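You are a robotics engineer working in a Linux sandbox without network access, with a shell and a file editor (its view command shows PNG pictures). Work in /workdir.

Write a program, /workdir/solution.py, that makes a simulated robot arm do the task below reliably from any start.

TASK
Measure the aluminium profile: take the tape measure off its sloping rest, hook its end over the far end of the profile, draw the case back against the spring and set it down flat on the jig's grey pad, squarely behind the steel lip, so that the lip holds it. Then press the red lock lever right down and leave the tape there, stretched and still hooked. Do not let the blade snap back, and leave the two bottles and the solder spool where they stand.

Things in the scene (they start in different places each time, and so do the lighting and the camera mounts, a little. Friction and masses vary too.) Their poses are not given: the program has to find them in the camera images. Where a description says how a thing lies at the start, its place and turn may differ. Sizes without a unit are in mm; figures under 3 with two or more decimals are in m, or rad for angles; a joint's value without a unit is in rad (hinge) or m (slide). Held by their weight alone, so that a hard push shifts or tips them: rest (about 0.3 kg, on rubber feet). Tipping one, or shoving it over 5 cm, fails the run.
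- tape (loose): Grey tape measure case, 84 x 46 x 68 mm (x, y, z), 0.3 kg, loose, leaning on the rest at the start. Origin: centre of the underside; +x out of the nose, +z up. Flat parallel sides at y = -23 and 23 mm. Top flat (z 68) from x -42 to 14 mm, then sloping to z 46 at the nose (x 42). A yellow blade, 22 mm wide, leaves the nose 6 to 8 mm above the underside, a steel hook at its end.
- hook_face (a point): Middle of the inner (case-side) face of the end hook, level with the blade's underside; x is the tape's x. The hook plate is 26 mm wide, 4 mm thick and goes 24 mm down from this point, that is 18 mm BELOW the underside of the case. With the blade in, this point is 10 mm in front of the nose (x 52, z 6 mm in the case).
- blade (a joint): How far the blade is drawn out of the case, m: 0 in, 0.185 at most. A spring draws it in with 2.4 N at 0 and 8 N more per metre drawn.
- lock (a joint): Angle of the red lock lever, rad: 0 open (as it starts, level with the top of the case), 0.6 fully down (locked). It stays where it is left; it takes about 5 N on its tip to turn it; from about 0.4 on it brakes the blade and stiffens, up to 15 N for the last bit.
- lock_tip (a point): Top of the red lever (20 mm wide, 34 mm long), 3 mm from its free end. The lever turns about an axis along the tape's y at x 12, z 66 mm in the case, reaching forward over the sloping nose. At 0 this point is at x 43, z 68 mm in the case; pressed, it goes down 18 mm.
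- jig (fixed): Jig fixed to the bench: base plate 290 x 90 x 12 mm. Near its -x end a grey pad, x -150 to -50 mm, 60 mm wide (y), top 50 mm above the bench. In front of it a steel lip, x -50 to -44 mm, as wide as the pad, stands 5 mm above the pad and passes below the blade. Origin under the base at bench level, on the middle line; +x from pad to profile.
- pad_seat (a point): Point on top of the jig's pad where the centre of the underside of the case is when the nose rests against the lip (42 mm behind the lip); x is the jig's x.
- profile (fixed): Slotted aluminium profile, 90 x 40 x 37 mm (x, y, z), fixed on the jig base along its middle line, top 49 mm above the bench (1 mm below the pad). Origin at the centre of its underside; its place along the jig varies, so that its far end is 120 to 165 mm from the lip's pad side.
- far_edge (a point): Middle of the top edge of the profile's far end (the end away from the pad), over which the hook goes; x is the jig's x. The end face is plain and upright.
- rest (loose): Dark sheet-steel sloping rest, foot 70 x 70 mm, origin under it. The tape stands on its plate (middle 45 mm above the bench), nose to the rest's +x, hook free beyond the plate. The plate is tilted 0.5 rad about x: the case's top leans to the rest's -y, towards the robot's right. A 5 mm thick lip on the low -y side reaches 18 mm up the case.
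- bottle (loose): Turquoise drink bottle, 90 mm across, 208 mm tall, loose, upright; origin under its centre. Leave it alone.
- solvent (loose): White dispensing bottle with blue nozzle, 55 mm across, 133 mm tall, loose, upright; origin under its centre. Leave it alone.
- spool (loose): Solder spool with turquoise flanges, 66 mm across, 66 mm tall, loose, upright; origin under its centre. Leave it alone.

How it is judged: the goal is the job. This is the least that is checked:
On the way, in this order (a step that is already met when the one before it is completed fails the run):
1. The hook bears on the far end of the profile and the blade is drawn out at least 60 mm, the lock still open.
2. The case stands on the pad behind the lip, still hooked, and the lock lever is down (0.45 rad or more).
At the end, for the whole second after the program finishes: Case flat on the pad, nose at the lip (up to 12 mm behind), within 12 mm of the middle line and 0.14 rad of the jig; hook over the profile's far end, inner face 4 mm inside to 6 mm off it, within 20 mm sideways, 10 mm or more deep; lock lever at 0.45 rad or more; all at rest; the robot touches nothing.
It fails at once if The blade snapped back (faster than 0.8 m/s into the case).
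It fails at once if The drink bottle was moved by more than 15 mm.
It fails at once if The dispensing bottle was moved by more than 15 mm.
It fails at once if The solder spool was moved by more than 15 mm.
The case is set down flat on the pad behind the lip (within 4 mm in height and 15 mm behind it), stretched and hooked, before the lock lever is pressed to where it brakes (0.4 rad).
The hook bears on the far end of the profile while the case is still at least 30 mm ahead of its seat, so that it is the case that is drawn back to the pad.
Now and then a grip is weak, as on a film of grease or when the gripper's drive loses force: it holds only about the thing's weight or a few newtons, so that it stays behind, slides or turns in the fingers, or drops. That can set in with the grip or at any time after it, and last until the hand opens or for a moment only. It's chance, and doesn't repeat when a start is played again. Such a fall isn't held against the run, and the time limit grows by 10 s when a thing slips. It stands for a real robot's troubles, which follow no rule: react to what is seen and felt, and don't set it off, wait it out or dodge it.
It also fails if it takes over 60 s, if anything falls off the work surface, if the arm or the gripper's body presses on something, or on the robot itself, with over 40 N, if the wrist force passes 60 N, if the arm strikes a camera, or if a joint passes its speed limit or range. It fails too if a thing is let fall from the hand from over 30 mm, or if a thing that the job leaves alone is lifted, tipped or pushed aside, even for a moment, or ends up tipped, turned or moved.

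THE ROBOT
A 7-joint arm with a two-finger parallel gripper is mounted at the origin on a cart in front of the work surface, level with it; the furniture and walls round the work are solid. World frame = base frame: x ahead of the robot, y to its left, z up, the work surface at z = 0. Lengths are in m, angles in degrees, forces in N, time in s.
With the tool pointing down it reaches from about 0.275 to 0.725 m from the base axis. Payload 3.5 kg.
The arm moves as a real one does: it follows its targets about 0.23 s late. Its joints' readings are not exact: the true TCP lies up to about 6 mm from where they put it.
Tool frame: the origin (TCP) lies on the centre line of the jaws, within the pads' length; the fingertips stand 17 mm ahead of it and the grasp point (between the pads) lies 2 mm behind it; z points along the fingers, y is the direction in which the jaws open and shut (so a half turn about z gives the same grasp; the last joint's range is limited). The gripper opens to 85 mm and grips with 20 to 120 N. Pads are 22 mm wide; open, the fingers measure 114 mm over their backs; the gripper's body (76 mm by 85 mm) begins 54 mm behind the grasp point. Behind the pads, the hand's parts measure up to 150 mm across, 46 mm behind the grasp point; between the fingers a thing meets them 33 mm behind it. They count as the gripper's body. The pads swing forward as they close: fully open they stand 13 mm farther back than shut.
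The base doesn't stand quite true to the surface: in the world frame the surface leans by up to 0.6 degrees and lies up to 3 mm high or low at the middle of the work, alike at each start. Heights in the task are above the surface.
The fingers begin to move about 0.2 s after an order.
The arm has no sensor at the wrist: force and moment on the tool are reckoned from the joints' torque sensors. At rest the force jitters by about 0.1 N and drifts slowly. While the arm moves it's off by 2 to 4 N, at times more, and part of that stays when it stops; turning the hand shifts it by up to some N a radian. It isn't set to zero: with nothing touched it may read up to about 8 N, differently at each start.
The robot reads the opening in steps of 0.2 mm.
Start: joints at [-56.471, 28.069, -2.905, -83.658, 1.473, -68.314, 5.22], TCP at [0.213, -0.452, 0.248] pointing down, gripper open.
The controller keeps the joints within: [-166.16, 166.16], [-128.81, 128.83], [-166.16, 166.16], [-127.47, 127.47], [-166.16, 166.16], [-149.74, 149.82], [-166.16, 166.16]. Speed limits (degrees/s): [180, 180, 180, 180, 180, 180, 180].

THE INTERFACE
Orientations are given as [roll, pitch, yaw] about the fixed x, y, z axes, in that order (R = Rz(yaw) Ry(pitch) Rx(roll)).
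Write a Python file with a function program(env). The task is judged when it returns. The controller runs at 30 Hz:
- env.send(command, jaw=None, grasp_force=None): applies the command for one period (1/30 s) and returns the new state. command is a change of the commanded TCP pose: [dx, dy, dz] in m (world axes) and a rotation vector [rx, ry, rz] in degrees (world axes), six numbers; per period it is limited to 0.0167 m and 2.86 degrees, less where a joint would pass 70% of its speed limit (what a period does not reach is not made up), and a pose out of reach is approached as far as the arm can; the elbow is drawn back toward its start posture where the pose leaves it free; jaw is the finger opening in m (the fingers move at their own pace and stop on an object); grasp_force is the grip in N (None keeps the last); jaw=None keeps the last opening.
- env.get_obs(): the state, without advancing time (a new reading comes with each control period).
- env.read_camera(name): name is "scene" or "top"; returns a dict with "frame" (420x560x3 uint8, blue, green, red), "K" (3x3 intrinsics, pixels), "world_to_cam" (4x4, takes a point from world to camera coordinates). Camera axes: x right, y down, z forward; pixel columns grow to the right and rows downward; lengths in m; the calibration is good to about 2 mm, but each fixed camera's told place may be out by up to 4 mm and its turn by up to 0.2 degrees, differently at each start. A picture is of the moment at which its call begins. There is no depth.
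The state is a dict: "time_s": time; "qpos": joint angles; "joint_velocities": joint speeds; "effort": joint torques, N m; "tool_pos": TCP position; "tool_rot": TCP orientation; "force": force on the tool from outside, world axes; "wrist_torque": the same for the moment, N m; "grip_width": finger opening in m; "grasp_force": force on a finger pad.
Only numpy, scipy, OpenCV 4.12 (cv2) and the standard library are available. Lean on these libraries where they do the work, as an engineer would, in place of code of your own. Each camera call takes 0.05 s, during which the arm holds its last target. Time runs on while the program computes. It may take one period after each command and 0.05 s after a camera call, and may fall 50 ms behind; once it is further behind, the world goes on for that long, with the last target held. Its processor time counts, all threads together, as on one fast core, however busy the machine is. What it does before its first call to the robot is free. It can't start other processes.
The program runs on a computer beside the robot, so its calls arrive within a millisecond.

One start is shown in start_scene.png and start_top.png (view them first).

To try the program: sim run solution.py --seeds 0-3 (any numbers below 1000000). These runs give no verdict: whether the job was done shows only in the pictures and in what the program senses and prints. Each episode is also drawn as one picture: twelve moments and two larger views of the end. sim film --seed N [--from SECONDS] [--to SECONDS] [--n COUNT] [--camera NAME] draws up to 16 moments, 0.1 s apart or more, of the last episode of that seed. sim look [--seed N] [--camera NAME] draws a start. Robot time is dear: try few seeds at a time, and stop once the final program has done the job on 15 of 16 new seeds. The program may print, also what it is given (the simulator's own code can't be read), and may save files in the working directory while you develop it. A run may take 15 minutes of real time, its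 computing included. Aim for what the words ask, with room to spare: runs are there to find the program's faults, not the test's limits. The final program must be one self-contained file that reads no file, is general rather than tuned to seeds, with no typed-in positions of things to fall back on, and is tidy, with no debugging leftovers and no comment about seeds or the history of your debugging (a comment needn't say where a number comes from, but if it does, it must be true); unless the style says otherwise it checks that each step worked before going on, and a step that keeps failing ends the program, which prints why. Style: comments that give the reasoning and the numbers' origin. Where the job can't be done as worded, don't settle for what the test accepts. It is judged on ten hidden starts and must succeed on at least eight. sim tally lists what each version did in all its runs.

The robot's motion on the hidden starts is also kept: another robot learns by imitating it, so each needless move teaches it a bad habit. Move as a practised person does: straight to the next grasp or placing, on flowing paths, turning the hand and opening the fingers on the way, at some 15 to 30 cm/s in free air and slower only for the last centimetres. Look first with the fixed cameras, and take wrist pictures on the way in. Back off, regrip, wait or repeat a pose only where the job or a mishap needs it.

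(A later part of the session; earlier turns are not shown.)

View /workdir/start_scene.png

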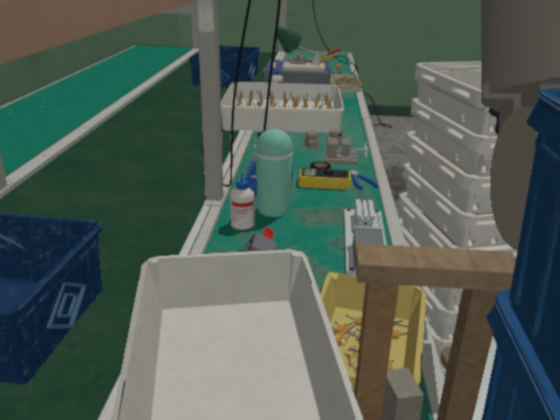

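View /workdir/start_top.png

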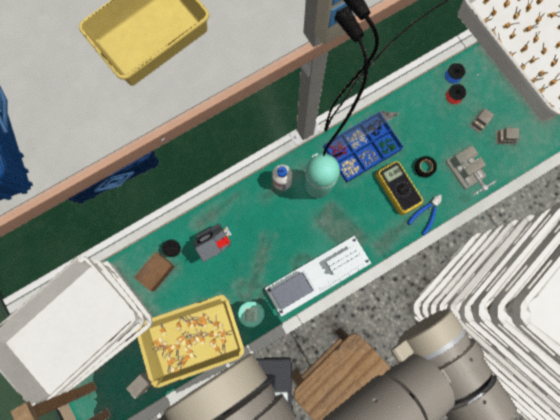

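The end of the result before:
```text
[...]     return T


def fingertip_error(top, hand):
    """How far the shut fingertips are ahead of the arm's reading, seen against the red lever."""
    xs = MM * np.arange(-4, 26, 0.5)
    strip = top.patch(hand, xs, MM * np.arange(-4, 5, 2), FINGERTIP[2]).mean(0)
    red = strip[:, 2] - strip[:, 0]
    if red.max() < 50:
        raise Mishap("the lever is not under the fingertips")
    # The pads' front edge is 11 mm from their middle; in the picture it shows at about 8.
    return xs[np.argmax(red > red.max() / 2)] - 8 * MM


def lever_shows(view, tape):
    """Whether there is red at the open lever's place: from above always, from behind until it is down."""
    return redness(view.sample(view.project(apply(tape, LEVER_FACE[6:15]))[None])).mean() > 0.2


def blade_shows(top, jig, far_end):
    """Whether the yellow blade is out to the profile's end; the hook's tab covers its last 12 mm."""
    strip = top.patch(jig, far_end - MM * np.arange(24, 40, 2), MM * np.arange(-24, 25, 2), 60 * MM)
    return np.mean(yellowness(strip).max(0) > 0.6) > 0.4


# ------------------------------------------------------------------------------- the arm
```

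```bash
cd /workdir && ls && cat -n solution.py | sed -n 1,520p
```

```bash
cd /workdir && cat -n solution.py | sed -n 521,800p
```

```bash
cd /workdir && cat -n solution.py | sed -n 801,1100p; sim tally | tail -30
```

```text
arch
bl.py
data
dev.py
fault.py
fv.py
g.log
go.sh
grab.py
idn.py
ih.py
ih2.py
ih3.py
lay.py
lg.py
logs
mkf.py
ob.py
p.png
p0.py
p1.png
p2.png
pc.py
pics
pl.py
probe.py
q.py
rec.py
s0.png
s1.png
sh.py
solution.py
solution_dbg_old.py
start_scene.png
start_top.png
t0.png
t1.png
tv.py
tv2.py
tv3.py
tv4.py
v.py
vision.py
worst.py
x1.py
     1	"""Hook a tape measure over a profile, draw its case back behind the jig's lip and lock it.
     2	
     3	The fixed cameras find everything by fitting the edges of simple solids, whose sizes are the
     4	task's. All poses live in the top camera's version of the world: the scene camera is shifted
     5	to agree with it at the jig, and the held tape is measured against the arm's own reading, so
     6	the errors of the cameras and of the arm drop out of the distance between tape and jig.
     7	The last millimetres (pad, lip, lever) are done by feel.
     8	
     9	Poses are 4 x 4 matrices; lengths are in m (model outlines in mm), angles in rad.
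    10	"""
    11	from collections import deque, namedtuple
    12	from itertools import product
    13	
    14	import cv2
    15	import numpy as np
    16	from numpy.linalg import inv, norm
    17	from scipy.spatial import ConvexHull
    18	from scipy.spatial.transform import Rotation, Slerp
    19	
    20	MM = 1e-3
    21	UP = np.array([0.0, 0.0, 1.0])
    22	
    23	cv2.setNumThreads(1)  # all threads' time counts, and the pictures are small
    24	
    25	
    26	class Abort(Exception):
    27	    """The job cannot go on; the message says why."""
    28	
    29	
    30	class Mishap(Exception):
    31	    """The tape is not where it should be and has to be looked for again."""
    32	
    33	
    34	# ------------------------------------------------------------------------------ geometry
    35	
    36	def pose(xyz=(0, 0, 0), roll=0.0, pitch=0.0, yaw=0.0):
    37	    T = np.eye(4)
    38	    T[:3, :3] = Rotation.from_euler("xyz", [roll, pitch, yaw]).as_matrix()
    39	    T[:3, 3] = xyz
    40	    return T
    41	
    42	
    43	def apply(T, points):
    44	    return np.asarray(points) @ T[:3, :3].T + T[:3, 3]
    45	
    46	
    47	def shifted(T, offset):
    48	    """T moved by an offset given in world axes."""
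    49	    out = T.copy()
    50	    out[:3, 3] += offset
    51	    return out
    52	
    53	
    54	def difference(A, B):
    55	    """Shift and rotation vector, in world axes, that lead from A to B."""
    56	    return np.r_[B[:3, 3] - A[:3, 3], Rotation.from_matrix(B[:3, :3] @ A[:3, :3].T).as_rotvec()]
    57	
    58	
    59	def displaced(T, change):
    60	    """The inverse of difference(): T moved by a shift and a rotation vector."""
    61	    out = shifted(T, change[:3])
    62	    out[:3, :3] = Rotation.from_rotvec(change[3:]).as_matrix() @ T[:3, :3]
    63	    return out
    64	
    65	
    66	def between(A, B, share):
    67	    return displaced(A, share * difference(A, B))
    68	
    69	
    70	def grid(*axes):
    71	    return np.stack(np.meshgrid(*axes, indexing="ij"), -1).reshape(-1, len(axes)).astype(float)
    72	
    73	
    74	class Solid:
    75	    """Convex prism: an (x, z) outline in mm, extruded over y = +-half_width."""
    76	
    77	    def __init__(self, outline, half_width, step=4.0):
    78	        n = len(outline)
    79	        self.corners = MM * np.array([(x, y, z) for y in (-half_width, half_width) for x, z in outline])
    80	        self.planes = np.unique(ConvexHull(self.corners).equations.round(9), axis=0)
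    81	        edges = [(s + i, s + (i + 1) % n) for s in (0, n) for i in range(n)] + [(i, i + n) for i in range(n)]
    82	        points, tangents = [], []
    83	        for i, j in edges:
    84	            edge = self.corners[j] - self.corners[i]
    85	            count = int(norm(edge) / (step * MM))
    86	            points += [self.corners[i] + edge * k / count for k in range(1, count)]
    87	            tangents += [edge / norm(edge)] * (count - 1)
    88	        self.points, self.tangents = np.array(points), np.array(tangents)
    89	
    90	    def hides(self, points, eye):
    91	        """Which of the points have this solid between them and the eye."""
    92	        gap = points @ self.planes[:, :3].T + self.planes[:, 3] + 0.2 * MM
    93	        rate = (eye - points) @ self.planes[:, :3].T
    94	        rate[np.abs(rate) < 1e-12] = 1e-12
    95	        enter = np.where(rate < 0, -gap / rate, 0).max(1)
    96	        leave = np.where(rate > 0, -gap / rate, 1).min(1)
    97	        return np.maximum(enter, 0) < leave
    98	
    99	
   100	def box(x0, x1, half_width, z0, z1, step=4.0):
   101	    return Solid([(x0, z0), (x1, z0), (x1, z1), (x0, z1)], half_width, step)
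   102	
   103	
   104	# The tape, in its own frame. Of the lever only the top face counts.
   105	CASE = Solid([(-42, 0), (42, 0), (42, 46), (14, 68), (-42, 68)], 23)
   106	LEVER = box(12, 46, 10, 67.5, 68.5, step=2.0)
   107	HOOK = box(52, 56, 13, -18, 8)
   108	TAPE = [CASE, LEVER]
   109	TAPE_POINTS = np.vstack([CASE.points, LEVER.points, HOOK.corners])
   110	LEVER_FACE = MM * grid(np.arange(17, 44, 5), [-5, 0, 5], [68.6])
   111	CASE_MIDDLE = MM * np.array([0, 0, 34])
   112	HOOK_FACE = MM * np.array([52, 0, 6])
   113	NOSE_X, CASE_WIDTH = 42 * MM, 46 * MM
   114	REST_TILT, REST_HEIGHT = 0.5, 45 * MM
   115	
   116	# The jig, in its own frame. In the pictures the plate ends 10 mm behind the pad.
   117	PLATE = box(-160, 130, 45, 0, 12, step=6.0)
   118	PLATE_TOP = box(-160, 130, 45, 11.5, 12.5)
   119	PAD = box(-150, -50, 30, 12, 50)
   120	LIP = box(-50, -44, 30, 12, 55)
   121	PLATE_MIDDLE = pose([-15 * MM, 0, 0])
   122	LIP_X, PAD_TOP, PROFILE_TOP = -50 * MM, 50 * MM, 49 * MM
   123	
   124	# What the hand hides from the cameras, as (solid, pose in the tool frame): wrist, palm, fingers.
   125	HAND_SHADE = [(box(-35, 35, 44, -330, -105), pose()), (box(-26, 26, 40, -105, -63), pose()),
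   126	              (box(-11, 11, 8, -57, 15), pose([0, 29 * MM, 0])), (box(-11, 11, 8, -57, 15), pose([0, -29 * MM, 0]))]
   127	# The hand's shadow wipes out the case's rear top edge and draws a false one beside it.
   128	REAR_EDGE = box(-43, -41, 22, 67, 69, step=1.0)
   129	# Seen from behind, the palm cuts off the lever's end at a place too uncertain to go by.
   130	LEVER_END = box(28, 47, 11, 67, 69, step=1.0)
   131	
   132	FINGERTIP = MM * np.array([-11, 0, 17])  # the rear edge of the shut fingertips, in the tool frame
   133	
   134	HALF_TURN = pose(yaw=np.pi)              # about the fingers: the same grasp
   135	
   136	Obstacle = namedtuple("Obstacle", "centre radius height rounding")
   137	
   138	
   139	# -------------------------------------------------------------------------------- vision
   140	
   141	def matness(bgr):
   142	    """1 on the green mat, in light or shade; 0 on grey and white things."""
   143	    return np.clip(4 * (bgr[..., 1] - bgr[..., 2]) / (bgr[..., 1] + bgr[..., 2] + 10), 0, 1)
   144	
   145	
   146	def redness(bgr):
   147	    return np.clip(2 * (bgr[..., 2] - bgr[..., :2].max(-1)) / (bgr[..., 2] + 20) - 0.2, 0, 1)
   148	
   149	
   150	def yellowness(bgr):
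   151	    return np.clip(2.5 * (bgr[..., 1:].min(-1) - bgr[..., 0]) / (bgr[..., 2] + 20), 0, 1)
   152	
   153	
   154	def edge_field(image):
   155	    """Edge direction as (cos, sin) of twice its angle, of length 1 on any clear edge."""
   156	    gx, gy = (cv2.Sobel(image, cv2.CV_32F, dx, 1 - dx) / 8 for dx in (1, 0))
   157	    xx, yy, xy = (gx * gx).sum(-1), (gy * gy).sum(-1), (gx * gy).sum(-1)
   158	    return np.dstack([xx - yy, 2 * xy]) / (xx + yy + 60)[..., None]
   159	
   160	
   161	class View:
   162	    """One picture with its calibration.
   163	
   164	    `shade` lists (solid, pose) pairs that hide things; `masks` are solids that move with a
   165	    model and cover those of its edges that are not to be trusted.
   166	    """
   167	
   168	    def __init__(self, shot, nudge=(0, 0), shade=(), masks=()):
   169	        self.image = shot["frame"].astype(np.float32)
   170	        self.K = np.array(shot["K"], float)
   171	        self.K[:2, 2] += nudge
   172	        self.from_world = np.array(shot["world_to_cam"], float)
   173	        self.eye = inv(self.from_world)[:3, 3]
   174	        self.shade, self.masks = list(shade), list(masks)
   175	
   176	    def project(self, points):
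   177	        q = apply(self.from_world, points) @ self.K.T
   178	        return q[..., :2] / q[..., 2:]
   179	
   180	    def at_height(self, pixel, z):
   181	        ray = self.from_world[:3, :3].T @ inv(self.K) @ [pixel[0], pixel[1], 1]
   182	        return self.eye + ray * (z - self.eye[2]) / ray[2]
   183	
   184	    def sample(self, pixels):
   185	        pixels = np.asarray(pixels, np.float32)
   186	        return cv2.remap(self.image, pixels[..., 0], pixels[..., 1], cv2.INTER_CUBIC,
   187	                         borderMode=cv2.BORDER_REPLICATE)
   188	
   189	    def patch(self, T, xs, ys, z):
   190	        """The picture resampled on the plane at height z of frame T: rows are ys, columns xs."""
   191	        gx, gy = np.meshgrid(xs, ys)
   192	        return self.sample(self.project(apply(T, np.stack([gx, gy, np.full_like(gx, z)], -1))))
   193	
   194	    def sees(self, T, points, solids):
   195	        seen = np.ones(len(points), bool)
   196	        for solid, where in [(s, T) for s in solids] + self.shade:
   197	            back = inv(where)
   198	            seen &= ~solid.hides(apply(back @ T, points), apply(back, self.eye))
   199	        return seen
   200	
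   201	    def outline(self, T, solids):
   202	        """Visible edge points of a model at T, their pixels and the edges' normals there."""
   203	        points = np.vstack([s.points for s in solids])
   204	        seen = self.sees(T, points, solids + self.masks)
   205	        points, tangents = points[seen], np.vstack([s.tangents for s in solids])[seen]
   206	        pixels = self.project(apply(T, points))
   207	        along = self.project(apply(T, points + MM * tangents)) - pixels
   208	        return points, pixels, along[:, ::-1] * [1, -1] / (norm(along, axis=1, keepdims=True) + 1e-9)
   209	
   210	    def match_edges(self, T, solids, reach):
   211	        """For each visible edge point, the best picture edge within `reach` pixels across it."""
   212	        points, pixels, normals = self.outline(T, solids)
   213	        if not len(points):
   214	            return points, pixels, normals, np.zeros(0)
   215	        offsets = np.arange(-reach - 1, reach + 1.01, 0.25)
   216	        lines = pixels[:, None] + offsets[:, None] * normals[:, None]
   217	        along = (normals[:, ::-1] * [1, -1])[:, None]
   218	        colours = sum(self.sample(lines + k * along) for k in (-1, 0, 1)) / 3
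   219	        slope = norm(colours[:, 6:] - colours[:, :-6], axis=2)
   220	        offsets, inner = offsets[4:-4], slope[:, 1:-1]
   221	        peaks = inner * ((inner >= slope[:, 2:]) & (inner >= slope[:, :-2]))
   222	        best = np.argmax(np.sqrt(peaks) * np.exp(-0.5 * (offsets / reach) ** 2), axis=1)
   223	        # Steps under 6 grey levels are noise; from 36 on an edge counts in full.
   224	        weights = np.clip((peaks[np.arange(len(best)), best] - 6) / 30, 0, 1)
   225	        return points, pixels + offsets[best, None] * normals, normals, weights
   226	
   227	
   228	def fit_edges(views, solids, place, spread, reaches=(3, 2, 1.5)):
   229	    """Fit the pose place(p) to the pictures' edges, p being about 0 +- spread.
   230	
   231	    Returns the pose and the share of the visible edges that the pictures confirm.
   232	    """
   233	    spread = np.array(spread, float)
   234	    p, unit = np.zeros(len(spread)), np.eye(len(spread))
   235	    for reach in reaches:
   236	        matches = [view.match_edges(place(p * spread), solids, reach) for view in views]
   237	
   238	        def misses(q):
   239	            T = place(q * spread)
   240	            return np.concatenate([((view.project(apply(T, points)) - pixels) * normals).sum(1)
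   241	                                   for view, (points, pixels, normals, _) in zip(views, matches)])
   242	
   243	        weights = np.concatenate([m[3] for m in matches])
   244	        start = misses(p)
   245	        slopes = np.stack([(misses(p + 0.01 * e) - start) / 0.01 for e in unit], 1)
   246	        step = np.zeros(len(p))
   247	        for _ in range(6):  # reweighted least squares: false matches lose their say
   248	            w = weights / (1 + ((start + slopes @ step) / (0.3 * reach)) ** 2) ** 2
   249	            step = -np.linalg.solve(slopes.T @ (w[:, None] * slopes) + unit, slopes.T @ (w * start) + p)
   250	        p = p + step
   251	    return place(p * spread), np.sum(weights * (np.abs(misses(p)) < 0.7)) / max(len(weights), 1)
   252	
   253	
   254	def best_tape_pose(views, poses, shifts):
   255	    """Of the given tape poses, each moved by any of the shifts, the one that looks most like it.
   256	
   257	    The score adds the share of edges and, at half weight, the share of red lever that are
   258	    found where they should be. Returns (score, pose).
   259	    """
   260	    cues, half = [], 70  # pixels round the tape: its length and the widest shift
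   261	    for view in views:
   262	        corner = np.round(view.project(apply(poses[0], CASE_MIDDLE))) - half
   263	        window = cv2.getRectSubPix(view.image, (2 * half + 1,) * 2, tuple(corner + half))
   264	        cues.append((corner, edge_field(window), redness(window)))
   265	    best = (-np.inf, None)
   266	    for T in poses:
   267	        score, middle = np.zeros(len(shifts)), apply(T, CASE_MIDDLE)
   268	        for view, (corner, field, red) in zip(views, cues):
   269	            moves = np.round(view.project(middle + shifts) - view.project(middle)).astype(int)
   270	            _, first, back = np.unique(moves @ [1, 1000], return_index=True, return_inverse=True)
   271	
   272	            def look_up(cue, pixels):
   273	                at = np.clip(np.round(pixels - corner).astype(int) + moves[first, None], 0, 2 * half)
   274	                return cue[at[..., 1], at[..., 0]]
   275	
   276	            _, pixels, normals = (a[::2] for a in view.outline(T, TAPE))
   277	            twice = np.c_[normals[:, 0] ** 2 - normals[:, 1] ** 2, 2 * normals.prod(1)]
   278	            lever = view.project(apply(T, LEVER_FACE[view.sees(T, LEVER_FACE, [CASE])]))
   279	            score += (np.einsum("spk,pk->s", look_up(field, pixels), twice) / (len(pixels) + 10)
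   280	                      + 0.5 * look_up(red, lever).sum(1) / (len(lever) + 4))[back]
   281	        best = max(best, (score.max() / len(views), shifted(T, shifts[score.argmax()])), key=lambda b: b[0])
   282	    return best
   283	
   284	
   285	def find_jig(top):
   286	    """The plate is a 290 x 90 mm patch that is not green, with the mat all round it."""
   287	    cell = 0.01
   288	    xs, ys = np.arange(0.15, 0.85, cell), np.arange(-0.7, 0.7, cell)
   289	    mat = matness(top.patch(np.eye(4), xs, ys, 12 * MM))
   290	    gx, gy = np.meshgrid(*[np.arange(-17, 18) * cell] * 2)
   291	    best = (-1.0,)
   292	    for yaw in np.radians(np.arange(0, 180, 4)):
   293	        u, v = np.abs(gx * np.cos(yaw) + gy * np.sin(yaw)), np.abs(gy * np.cos(yaw) - gx * np.sin(yaw))
   294	        inside = np.clip((0.145 - u) / cell + 0.5, 0, 1) * np.clip((0.045 - v) / cell + 0.5, 0, 1)
   295	        rim = ((u < 0.165) & (v < 0.065)) * (1 - inside)
   296	        _, score, _, (i, j) = cv2.minMaxLoc(cv2.filter2D(mat, -1, rim / rim.sum() - inside / inside.sum()))
   297	        best = max(best, (score, xs[i], ys[j], yaw))
   298	    _, x, y, yaw = best
   299	
   300	    def refine(T, solids, reaches):
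   301	        return fit_edges([top], solids, lambda p: T @ pose([p[0], p[1], 0], yaw=p[2]), [0.01, 0.01, 0.05], reaches)
   302	
   303	    plate, _ = refine(pose([x, y, 0], yaw=yaw) @ inv(PLATE_MIDDLE), [PLATE], (4, 3, 2))
   304	    # The plate fits either way round; the pad's outline tells which end is which.
   305	    turned = plate @ PLATE_MIDDLE @ pose(yaw=np.pi) @ inv(PLATE_MIDDLE)
   306	    jig, support = max((refine(T, [PLATE, PAD], (2, 1.5)) for T in (plate, turned)), key=lambda f: f[1])
   307	    if support < 0.5:
   308	        raise Abort("the jig is not to be seen")
   309	    return jig
   310	
   311	
   312	def scene_nudge(shot, jig, tape):
   313	    """Pixel shift that makes the scene camera agree with the top camera at the jig.
   314	
   315	    Seen end on, the jig's cross edges lie 2 pixels apart and are easily mixed up. So the lip
   316	    is left out, and the red lever, which cannot be mistaken, gives the row to start from.
   317	    """
   318	    scene = View(shot, masks=[box(-56, -40, 32, 40, 60)])
   319	    lever = scene.project(apply(tape, LEVER_FACE.mean(0)))
   320	    around = grid(*[np.arange(-14, 15)] * 2)
   321	    colours = scene.sample((lever + around)[None])[0]
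   322	    red = (colours[:, 2] - colours[:, :2].max(1) - 15).clip(0) * (redness(colours) > 0.3)
   323	    # In the pictures the middle of the red lies about a pixel above that of the lever's model.
   324	    first = red @ around / red.sum() + [0, 1] if red.sum() > 100 else np.zeros(2)
   325	    across = scene.from_world[:2, :3]
   326	    pixel = apply(scene.from_world, jig[:3, 3])[2] / scene.K[0, 0]
   327	    fits = [fit_edges([scene], [PLATE_TOP, PAD], lambda p: shifted(jig, (start * pixel + p) @ across),
   328	                      [3 * MM] * 2, (2, 1.5, 1.5)) for start in first + grid([-2.5, 0, 2.5], [0])]
   329	    seen, _ = max(fits, key=lambda f: f[1])
   330	    return scene.project(seen[:3, 3]) - scene.project(jig[:3, 3])
   331	
   332	
   333	def find_far_end(top, scene, jig):
   334	    """x of the profile's far end in the jig (70 to 115 mm by the task).
   335	
   336	    From above the profile is white on white but for the dark line of its near end, 90 mm
   337	    before the far one; the scene camera sees the far end itself against the bench. The two
   338	    have to point to the same place, give or take a few millimetres.
   339	    """
   340	    xs, ys = np.arange(-50, 150) * MM, np.arange(-18, 19, 2) * MM
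   341	    ends = np.flatnonzero((xs > 66 * MM) & (xs < 120 * MM))
   342	    side = scene.patch(jig, xs, ys, PROFILE_TOP).mean(0)
   343	    above = top.patch(jig, xs, ys, PROFILE_TOP).mean((0, 2))
   344	    # Blur makes the bright profile look about 3 mm longer than it is in the scene picture.
   345	    far = np.array([norm(side[e - 2:e + 3].mean(0) - side[e + 4:e + 9].mean(0)) for e in ends])
   346	    near = np.array([above[e - 89:e - 85].mean() - above[e - 95:e - 91].mean() for e in ends])
   347	    near = cv2.dilate(np.clip(near, 0, 40)[None], np.ones((1, 9)))[0]
   348	    return xs[ends[np.argmax(far * (1 + near / 40))]]
   349	
   350	
   351	def find_obstacles(top):
   352	    """Each of the three things shows from above as a disc of known size, height and colour."""
   353	    def turquoise(c):
   354	        return np.clip((c[..., 1] - c[..., 2]) / 25, 0, 1) * np.clip((c[..., 0] - c[..., 2]) / 12, 0, 1)
   355	
   356	    def pale(c):
   357	        return np.clip(c.min(-1) / 160, 0, 1) * np.clip((c[..., 1] - c[..., 2] + 15) / 25, 0, 1)
   358	
   359	    def blue_in_white(c):
   360	        return np.clip((c[..., 0] - c[..., 1]) / 30, 0, 1) - (1 - matness(c)) * np.clip(c.min(-1) / 120, 0, 1)
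   361	
   362	    cell = 3 * MM
   363	    xs, ys = np.arange(0.3, 0.85, cell), np.arange(-0.5, 0.3, cell)
   364	    obstacles = []
   365	    # disc's colour, radius and height; the thing's radius, height and the rounding of its top
   366	    for colour, disc, z, *size in ((turquoise, 45 * MM, 163 * MM, 45 * MM, 208 * MM, 45 * MM),
   367	                                   (blue_in_white, 13 * MM, 110 * MM, 28 * MM, 133 * MM, 25 * MM),
   368	                                   (pale, 33 * MM, 66 * MM, 33 * MM, 66 * MM, 0.0)):
   369	        image = top.patch(np.eye(4), xs, ys, z)
   370	        gy, gx = np.mgrid[-20:21, -20:21] * cell
   371	        r, twice = np.hypot(gx, gy), 2 * np.arctan2(gy, gx)
   372	        inside, rim, ring = r < disc, (r > disc + 2 * MM) & (r < disc + 12 * MM), np.abs(r - disc) < cell
   373	        field = edge_field(image)
   374	        score = cv2.filter2D(colour(image), -1, inside / inside.sum() - (colour is not turquoise) * rim / rim.sum())
   375	        for k, wave in enumerate((np.cos, np.sin)):
   376	            score += cv2.filter2D(field[..., k], -1, ring * wave(twice) / ring.sum())
   377	        i, j = cv2.minMaxLoc(score)[3]
   378	        obstacles.append(Obstacle(np.array([xs[i], ys[j]]), *size))
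   379	    return obstacles
   380	
   381	
   382	def blobs(mask, least):
   383	    """Centre pixels of the mask's patches of at least that area."""
   384	    count, _, stats, centres = cv2.connectedComponentsWithStats(mask.astype(np.uint8))
   385	    return [centres[i] for i in range(1, count) if stats[i, cv2.CC_STAT_AREA] >= least]
   386	
   387	
   388	def in_reach(point):
   389	    return 0.25 < norm(point[:2]) < 0.8
   390	
   391	
   392	def find_tape_on_rest(top):
   393	    """The rest fixes the tape's tilt and height; the red lever says where to try each heading."""
   394	    lever = LEVER_FACE.mean(0)
   395	    height = REST_HEIGHT + lever[2] * np.cos(REST_TILT)
   396	    best = (-np.inf, None)
   397	    for pixel in blobs(redness(top.image) > 0.7, 25):
   398	        spot = top.at_height(pixel, height)
   399	        if in_reach(spot):
   400	            poses = [pose(spot, roll=REST_TILT, yaw=yaw) @ pose(-lever) for yaw in np.radians(np.arange(0, 360, 6))]
   401	            best = max(best, best_tape_pose([top], poses, MM * grid([-2.5, 0, 2.5], [-2.5, 0, 2.5], [0])),
   402	                       key=lambda b: b[0])
   403	    score, T = best
   404	    if score < 0.5:
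   405	        raise Abort("the tape is not to be seen on its rest")
   406	    return fit_edges([top], TAPE, lambda p: displaced(T, np.array([p[0], p[1], 0, 0, 0, p[2]])),
   407	                     [3 * MM, 3 * MM, 0.1])[0]
   408	
   409	
   410	def turned(tape, pitch):
   411	    return tape @ pose(CASE_MIDDLE, pitch=pitch) @ pose(-CASE_MIDDLE)
   412	
   413	
   414	def find_tape_in_hand(views, expected):
   415	    """The tape between the fingers, where it can have slid or turned; None if it is not seen."""
   416	    def search(poses, reach):
   417	        along = np.arange(-reach, reach + 1, 2.5)
   418	        shifts = MM * grid(along, np.arange(-10, 11, 2.5), along[along < 20])  # the palm stops it going up
   419	        return best_tape_pose(views, poses, shifts @ expected[:3, :3].T)
   420	
   421	    def refine(T, pitch_spread):
   422	        return fit_edges(views, TAPE, lambda p: turned(shifted(T, p[:3]), p[3]),
   423	                         [4 * MM] * 3 + [pitch_spread], (2, 1.5))[0]
   424	
   425	    score, T = search([expected], 10)
   426	    # The pictures give the pitch to about 0.07 rad: that of a tape that has not moved is known better.
   427	    if score > 0.6 and norm(difference(expected, refine(T, 0.1))[3:]) < 0.12:
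   428	        return refine(T, 0.003)
   429	    score, T = search([turned(expected, pitch) for pitch in np.arange(-14, 15) * 0.1], 50)
   430	    return refine(T, 0.1) if score > 0.55 else None
   431	
   432	
   433	def find_tape_from_above(top, expected):
   434	    """The tape within 15 mm of where it is expected, at that height and tilt; else None."""
   435	    score, T = best_tape_pose([top], [expected], MM * grid(*[np.arange(-15, 16, 2.5)] * 2, [0]))
   436	    T, _ = fit_edges([top], TAPE, lambda p: shifted(T, [p[0], p[1], 0]), [3 * MM] * 2, (2, 1.5))
   437	    return T if score > 0.55 else None
   438	
   439	
   440	def find_fallen_tape(top, first, last, on_rest, floor, body):
   441	    """The tape anywhere on the bench or the jig: on a face, leaning, or back on its rest.
   442	
   443	    It is looked for where it `last` stood, and where the picture has turned grey or red since
   444	    the `first`. From above its height does not show and its tilt only poorly; they follow from
   445	    letting the points `body` sink onto floor(points), the height of what lies under them.
   446	    """
   447	    def settled(T, steps):
   448	        """T lowered along the camera's ray, and tilted by up to so many steps to lie lowest."""
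   449	        middle = apply(T, CASE_MIDDLE)
   450	        pixel = top.project(middle)
   451	        tilts = Rotation.from_rotvec(grid(*[np.arange(-steps, steps + 1) * 0.024] * 2, [0])).as_matrix()
   452	        spokes = (apply(T, body) - middle) @ tilts.transpose(0, 2, 1)
   453	        for _ in range(2):  # where it is depends a little on how high it is
   454	            heights = (floor((middle + spokes).reshape(-1, 3)).reshape(len(tilts), -1) - spokes[..., 2]).max(1)
   455	            middle = top.at_height(pixel, heights.min())
   456	        out = pose(middle)
   457	        out[:3, :3] = tilts[heights.argmin()] @ T[:3, :3]
   458	        return out @ pose(-CASE_MIDDLE)
   459	
   460	    def fitted(T, tilt):
   461	        middle = best_tape_pose([top], [T], MM * grid(*[np.arange(-6, 7, 1.5)] * 2, [0]))[1] @ pose(CASE_MIDDLE)
   462	        return fit_edges([top], TAPE, lambda p: displaced(middle, np.r_[p[:2], 0, p[2:]]) @ pose(-CASE_MIDDLE),
   463	                         [3 * MM, 3 * MM, tilt, tilt, 0.1])[0]
   464	
   465	    def rated(T, bonus):
   466	        return best_tape_pose([top], [T], np.zeros((1, 3)))[0] + bonus, T
   467	
   468	    on_bench = cv2.blur(matness(first.image), (61, 61)) > 0.25
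   469	    changed = on_bench & (norm(top.image - first.image, axis=2) > 30)
   470	    grey = (changed * (1 - matness(top.image))).astype(np.float32)
   471	    pixels = blobs(cv2.blur(grey, (17, 17)) > 0.6, 10) + [top.project(apply(last, CASE_MIDDLE))]
   472	    pixels += blobs(changed & (redness(top.image) > 0.5), 10)
   473	    # (roll, pitch): upright, leaning or lying to either side, on its tail, upside down
   474	    lies = [(0, -0.1), (0.8, 0), (-0.8, 0), (np.pi / 2, 0), (-np.pi / 2, 0), (0, -np.pi / 2), (np.pi, 0)]
   475	    shifts = MM * grid(*[np.arange(-33, 34, 3)] * 2, [0])
   476	    rough, tried = [], []
   477	    for pixel in pixels:
   478	        spot = top.at_height(pixel, 0.05)
   479	        if in_reach(spot) and all(norm(pixel - other) > 8 for other in tried):
   480	            tried.append(pixel)
   481	            for roll, pitch in lies:
   482	                poses = [pose(spot, roll, pitch, yaw) @ pose(-CASE_MIDDLE) for yaw in np.radians(np.arange(0, 360, 12))]
   483	                rough.append(best_tape_pose([top], poses, shifts))
   484	    # A pose that stands by itself is preferred to one that needs something to lean on.
   485	    askew = [displaced(on_rest, np.r_[0, 0, 0, 0, 0, yaw]) for yaw in np.arange(-3, 4) * 0.1]
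   486	    found = [rated(fitted(best_tape_pose([top], askew, shifts)[1], 1e-3), 0.06)]
   487	    for _, T in sorted(rough, key=lambda f: -f[0])[:6]:
   488	        found += [rated(fitted(settled(T, 12), 1e-3), 0.06), rated(settled(fitted(T, 0.2), 0), 0.0)]
   489	    score, T = max(found, key=lambda f: f[0])
   490	    if score < 0.5:
   491	        raise Abort("the tape is nowhere to be seen")
   492	    return T
   493	
   494	
   495	def fingertip_error(top, hand):
   496	    """How far the shut fingertips are ahead of the arm's reading, seen against the red lever."""
   497	    xs = MM * np.arange(-4, 26, 0.5)
   498	    strip = top.patch(hand, xs, MM * np.arange(-4, 5, 2), FINGERTIP[2]).mean(0)
   499	    red = strip[:, 2] - strip[:, 0]
   500	    if red.max() < 50:
   501	        raise Mishap("the lever is not under the fingertips")
   502	    # The pads' front edge is 11 mm from their middle; in the picture it shows at about 8.
   503	    return xs[np.argmax(red > red.max() / 2)] - 8 * MM
   504	
   505	
   506	def lever_shows(view, tape):
   507	    """Whether there is red at the open lever's place: from above always, from behind until it is down."""
   508	    return redness(view.sample(view.project(apply(tape, LEVER_FACE[6:15]))[None])).mean() > 0.2
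   509	
   510	
   511	def blade_shows(top, jig, far_end):
   512	    """Whether the yellow blade is out to the profile's end; the hook's tab covers its last 12 mm."""
   513	    strip = top.patch(jig, far_end - MM * np.arange(24, 40, 2), MM * np.arange(-24, 25, 2), 60 * MM)
   514	    return np.mean(yellowness(strip).max(0) > 0.6) > 0.4
   515	
   516	
   517	# ------------------------------------------------------------------------------- the arm
   518	
   519	TICK = 1 / 30
   520	LAG = 0.225                                           # s, by which the arm follows its targets
```

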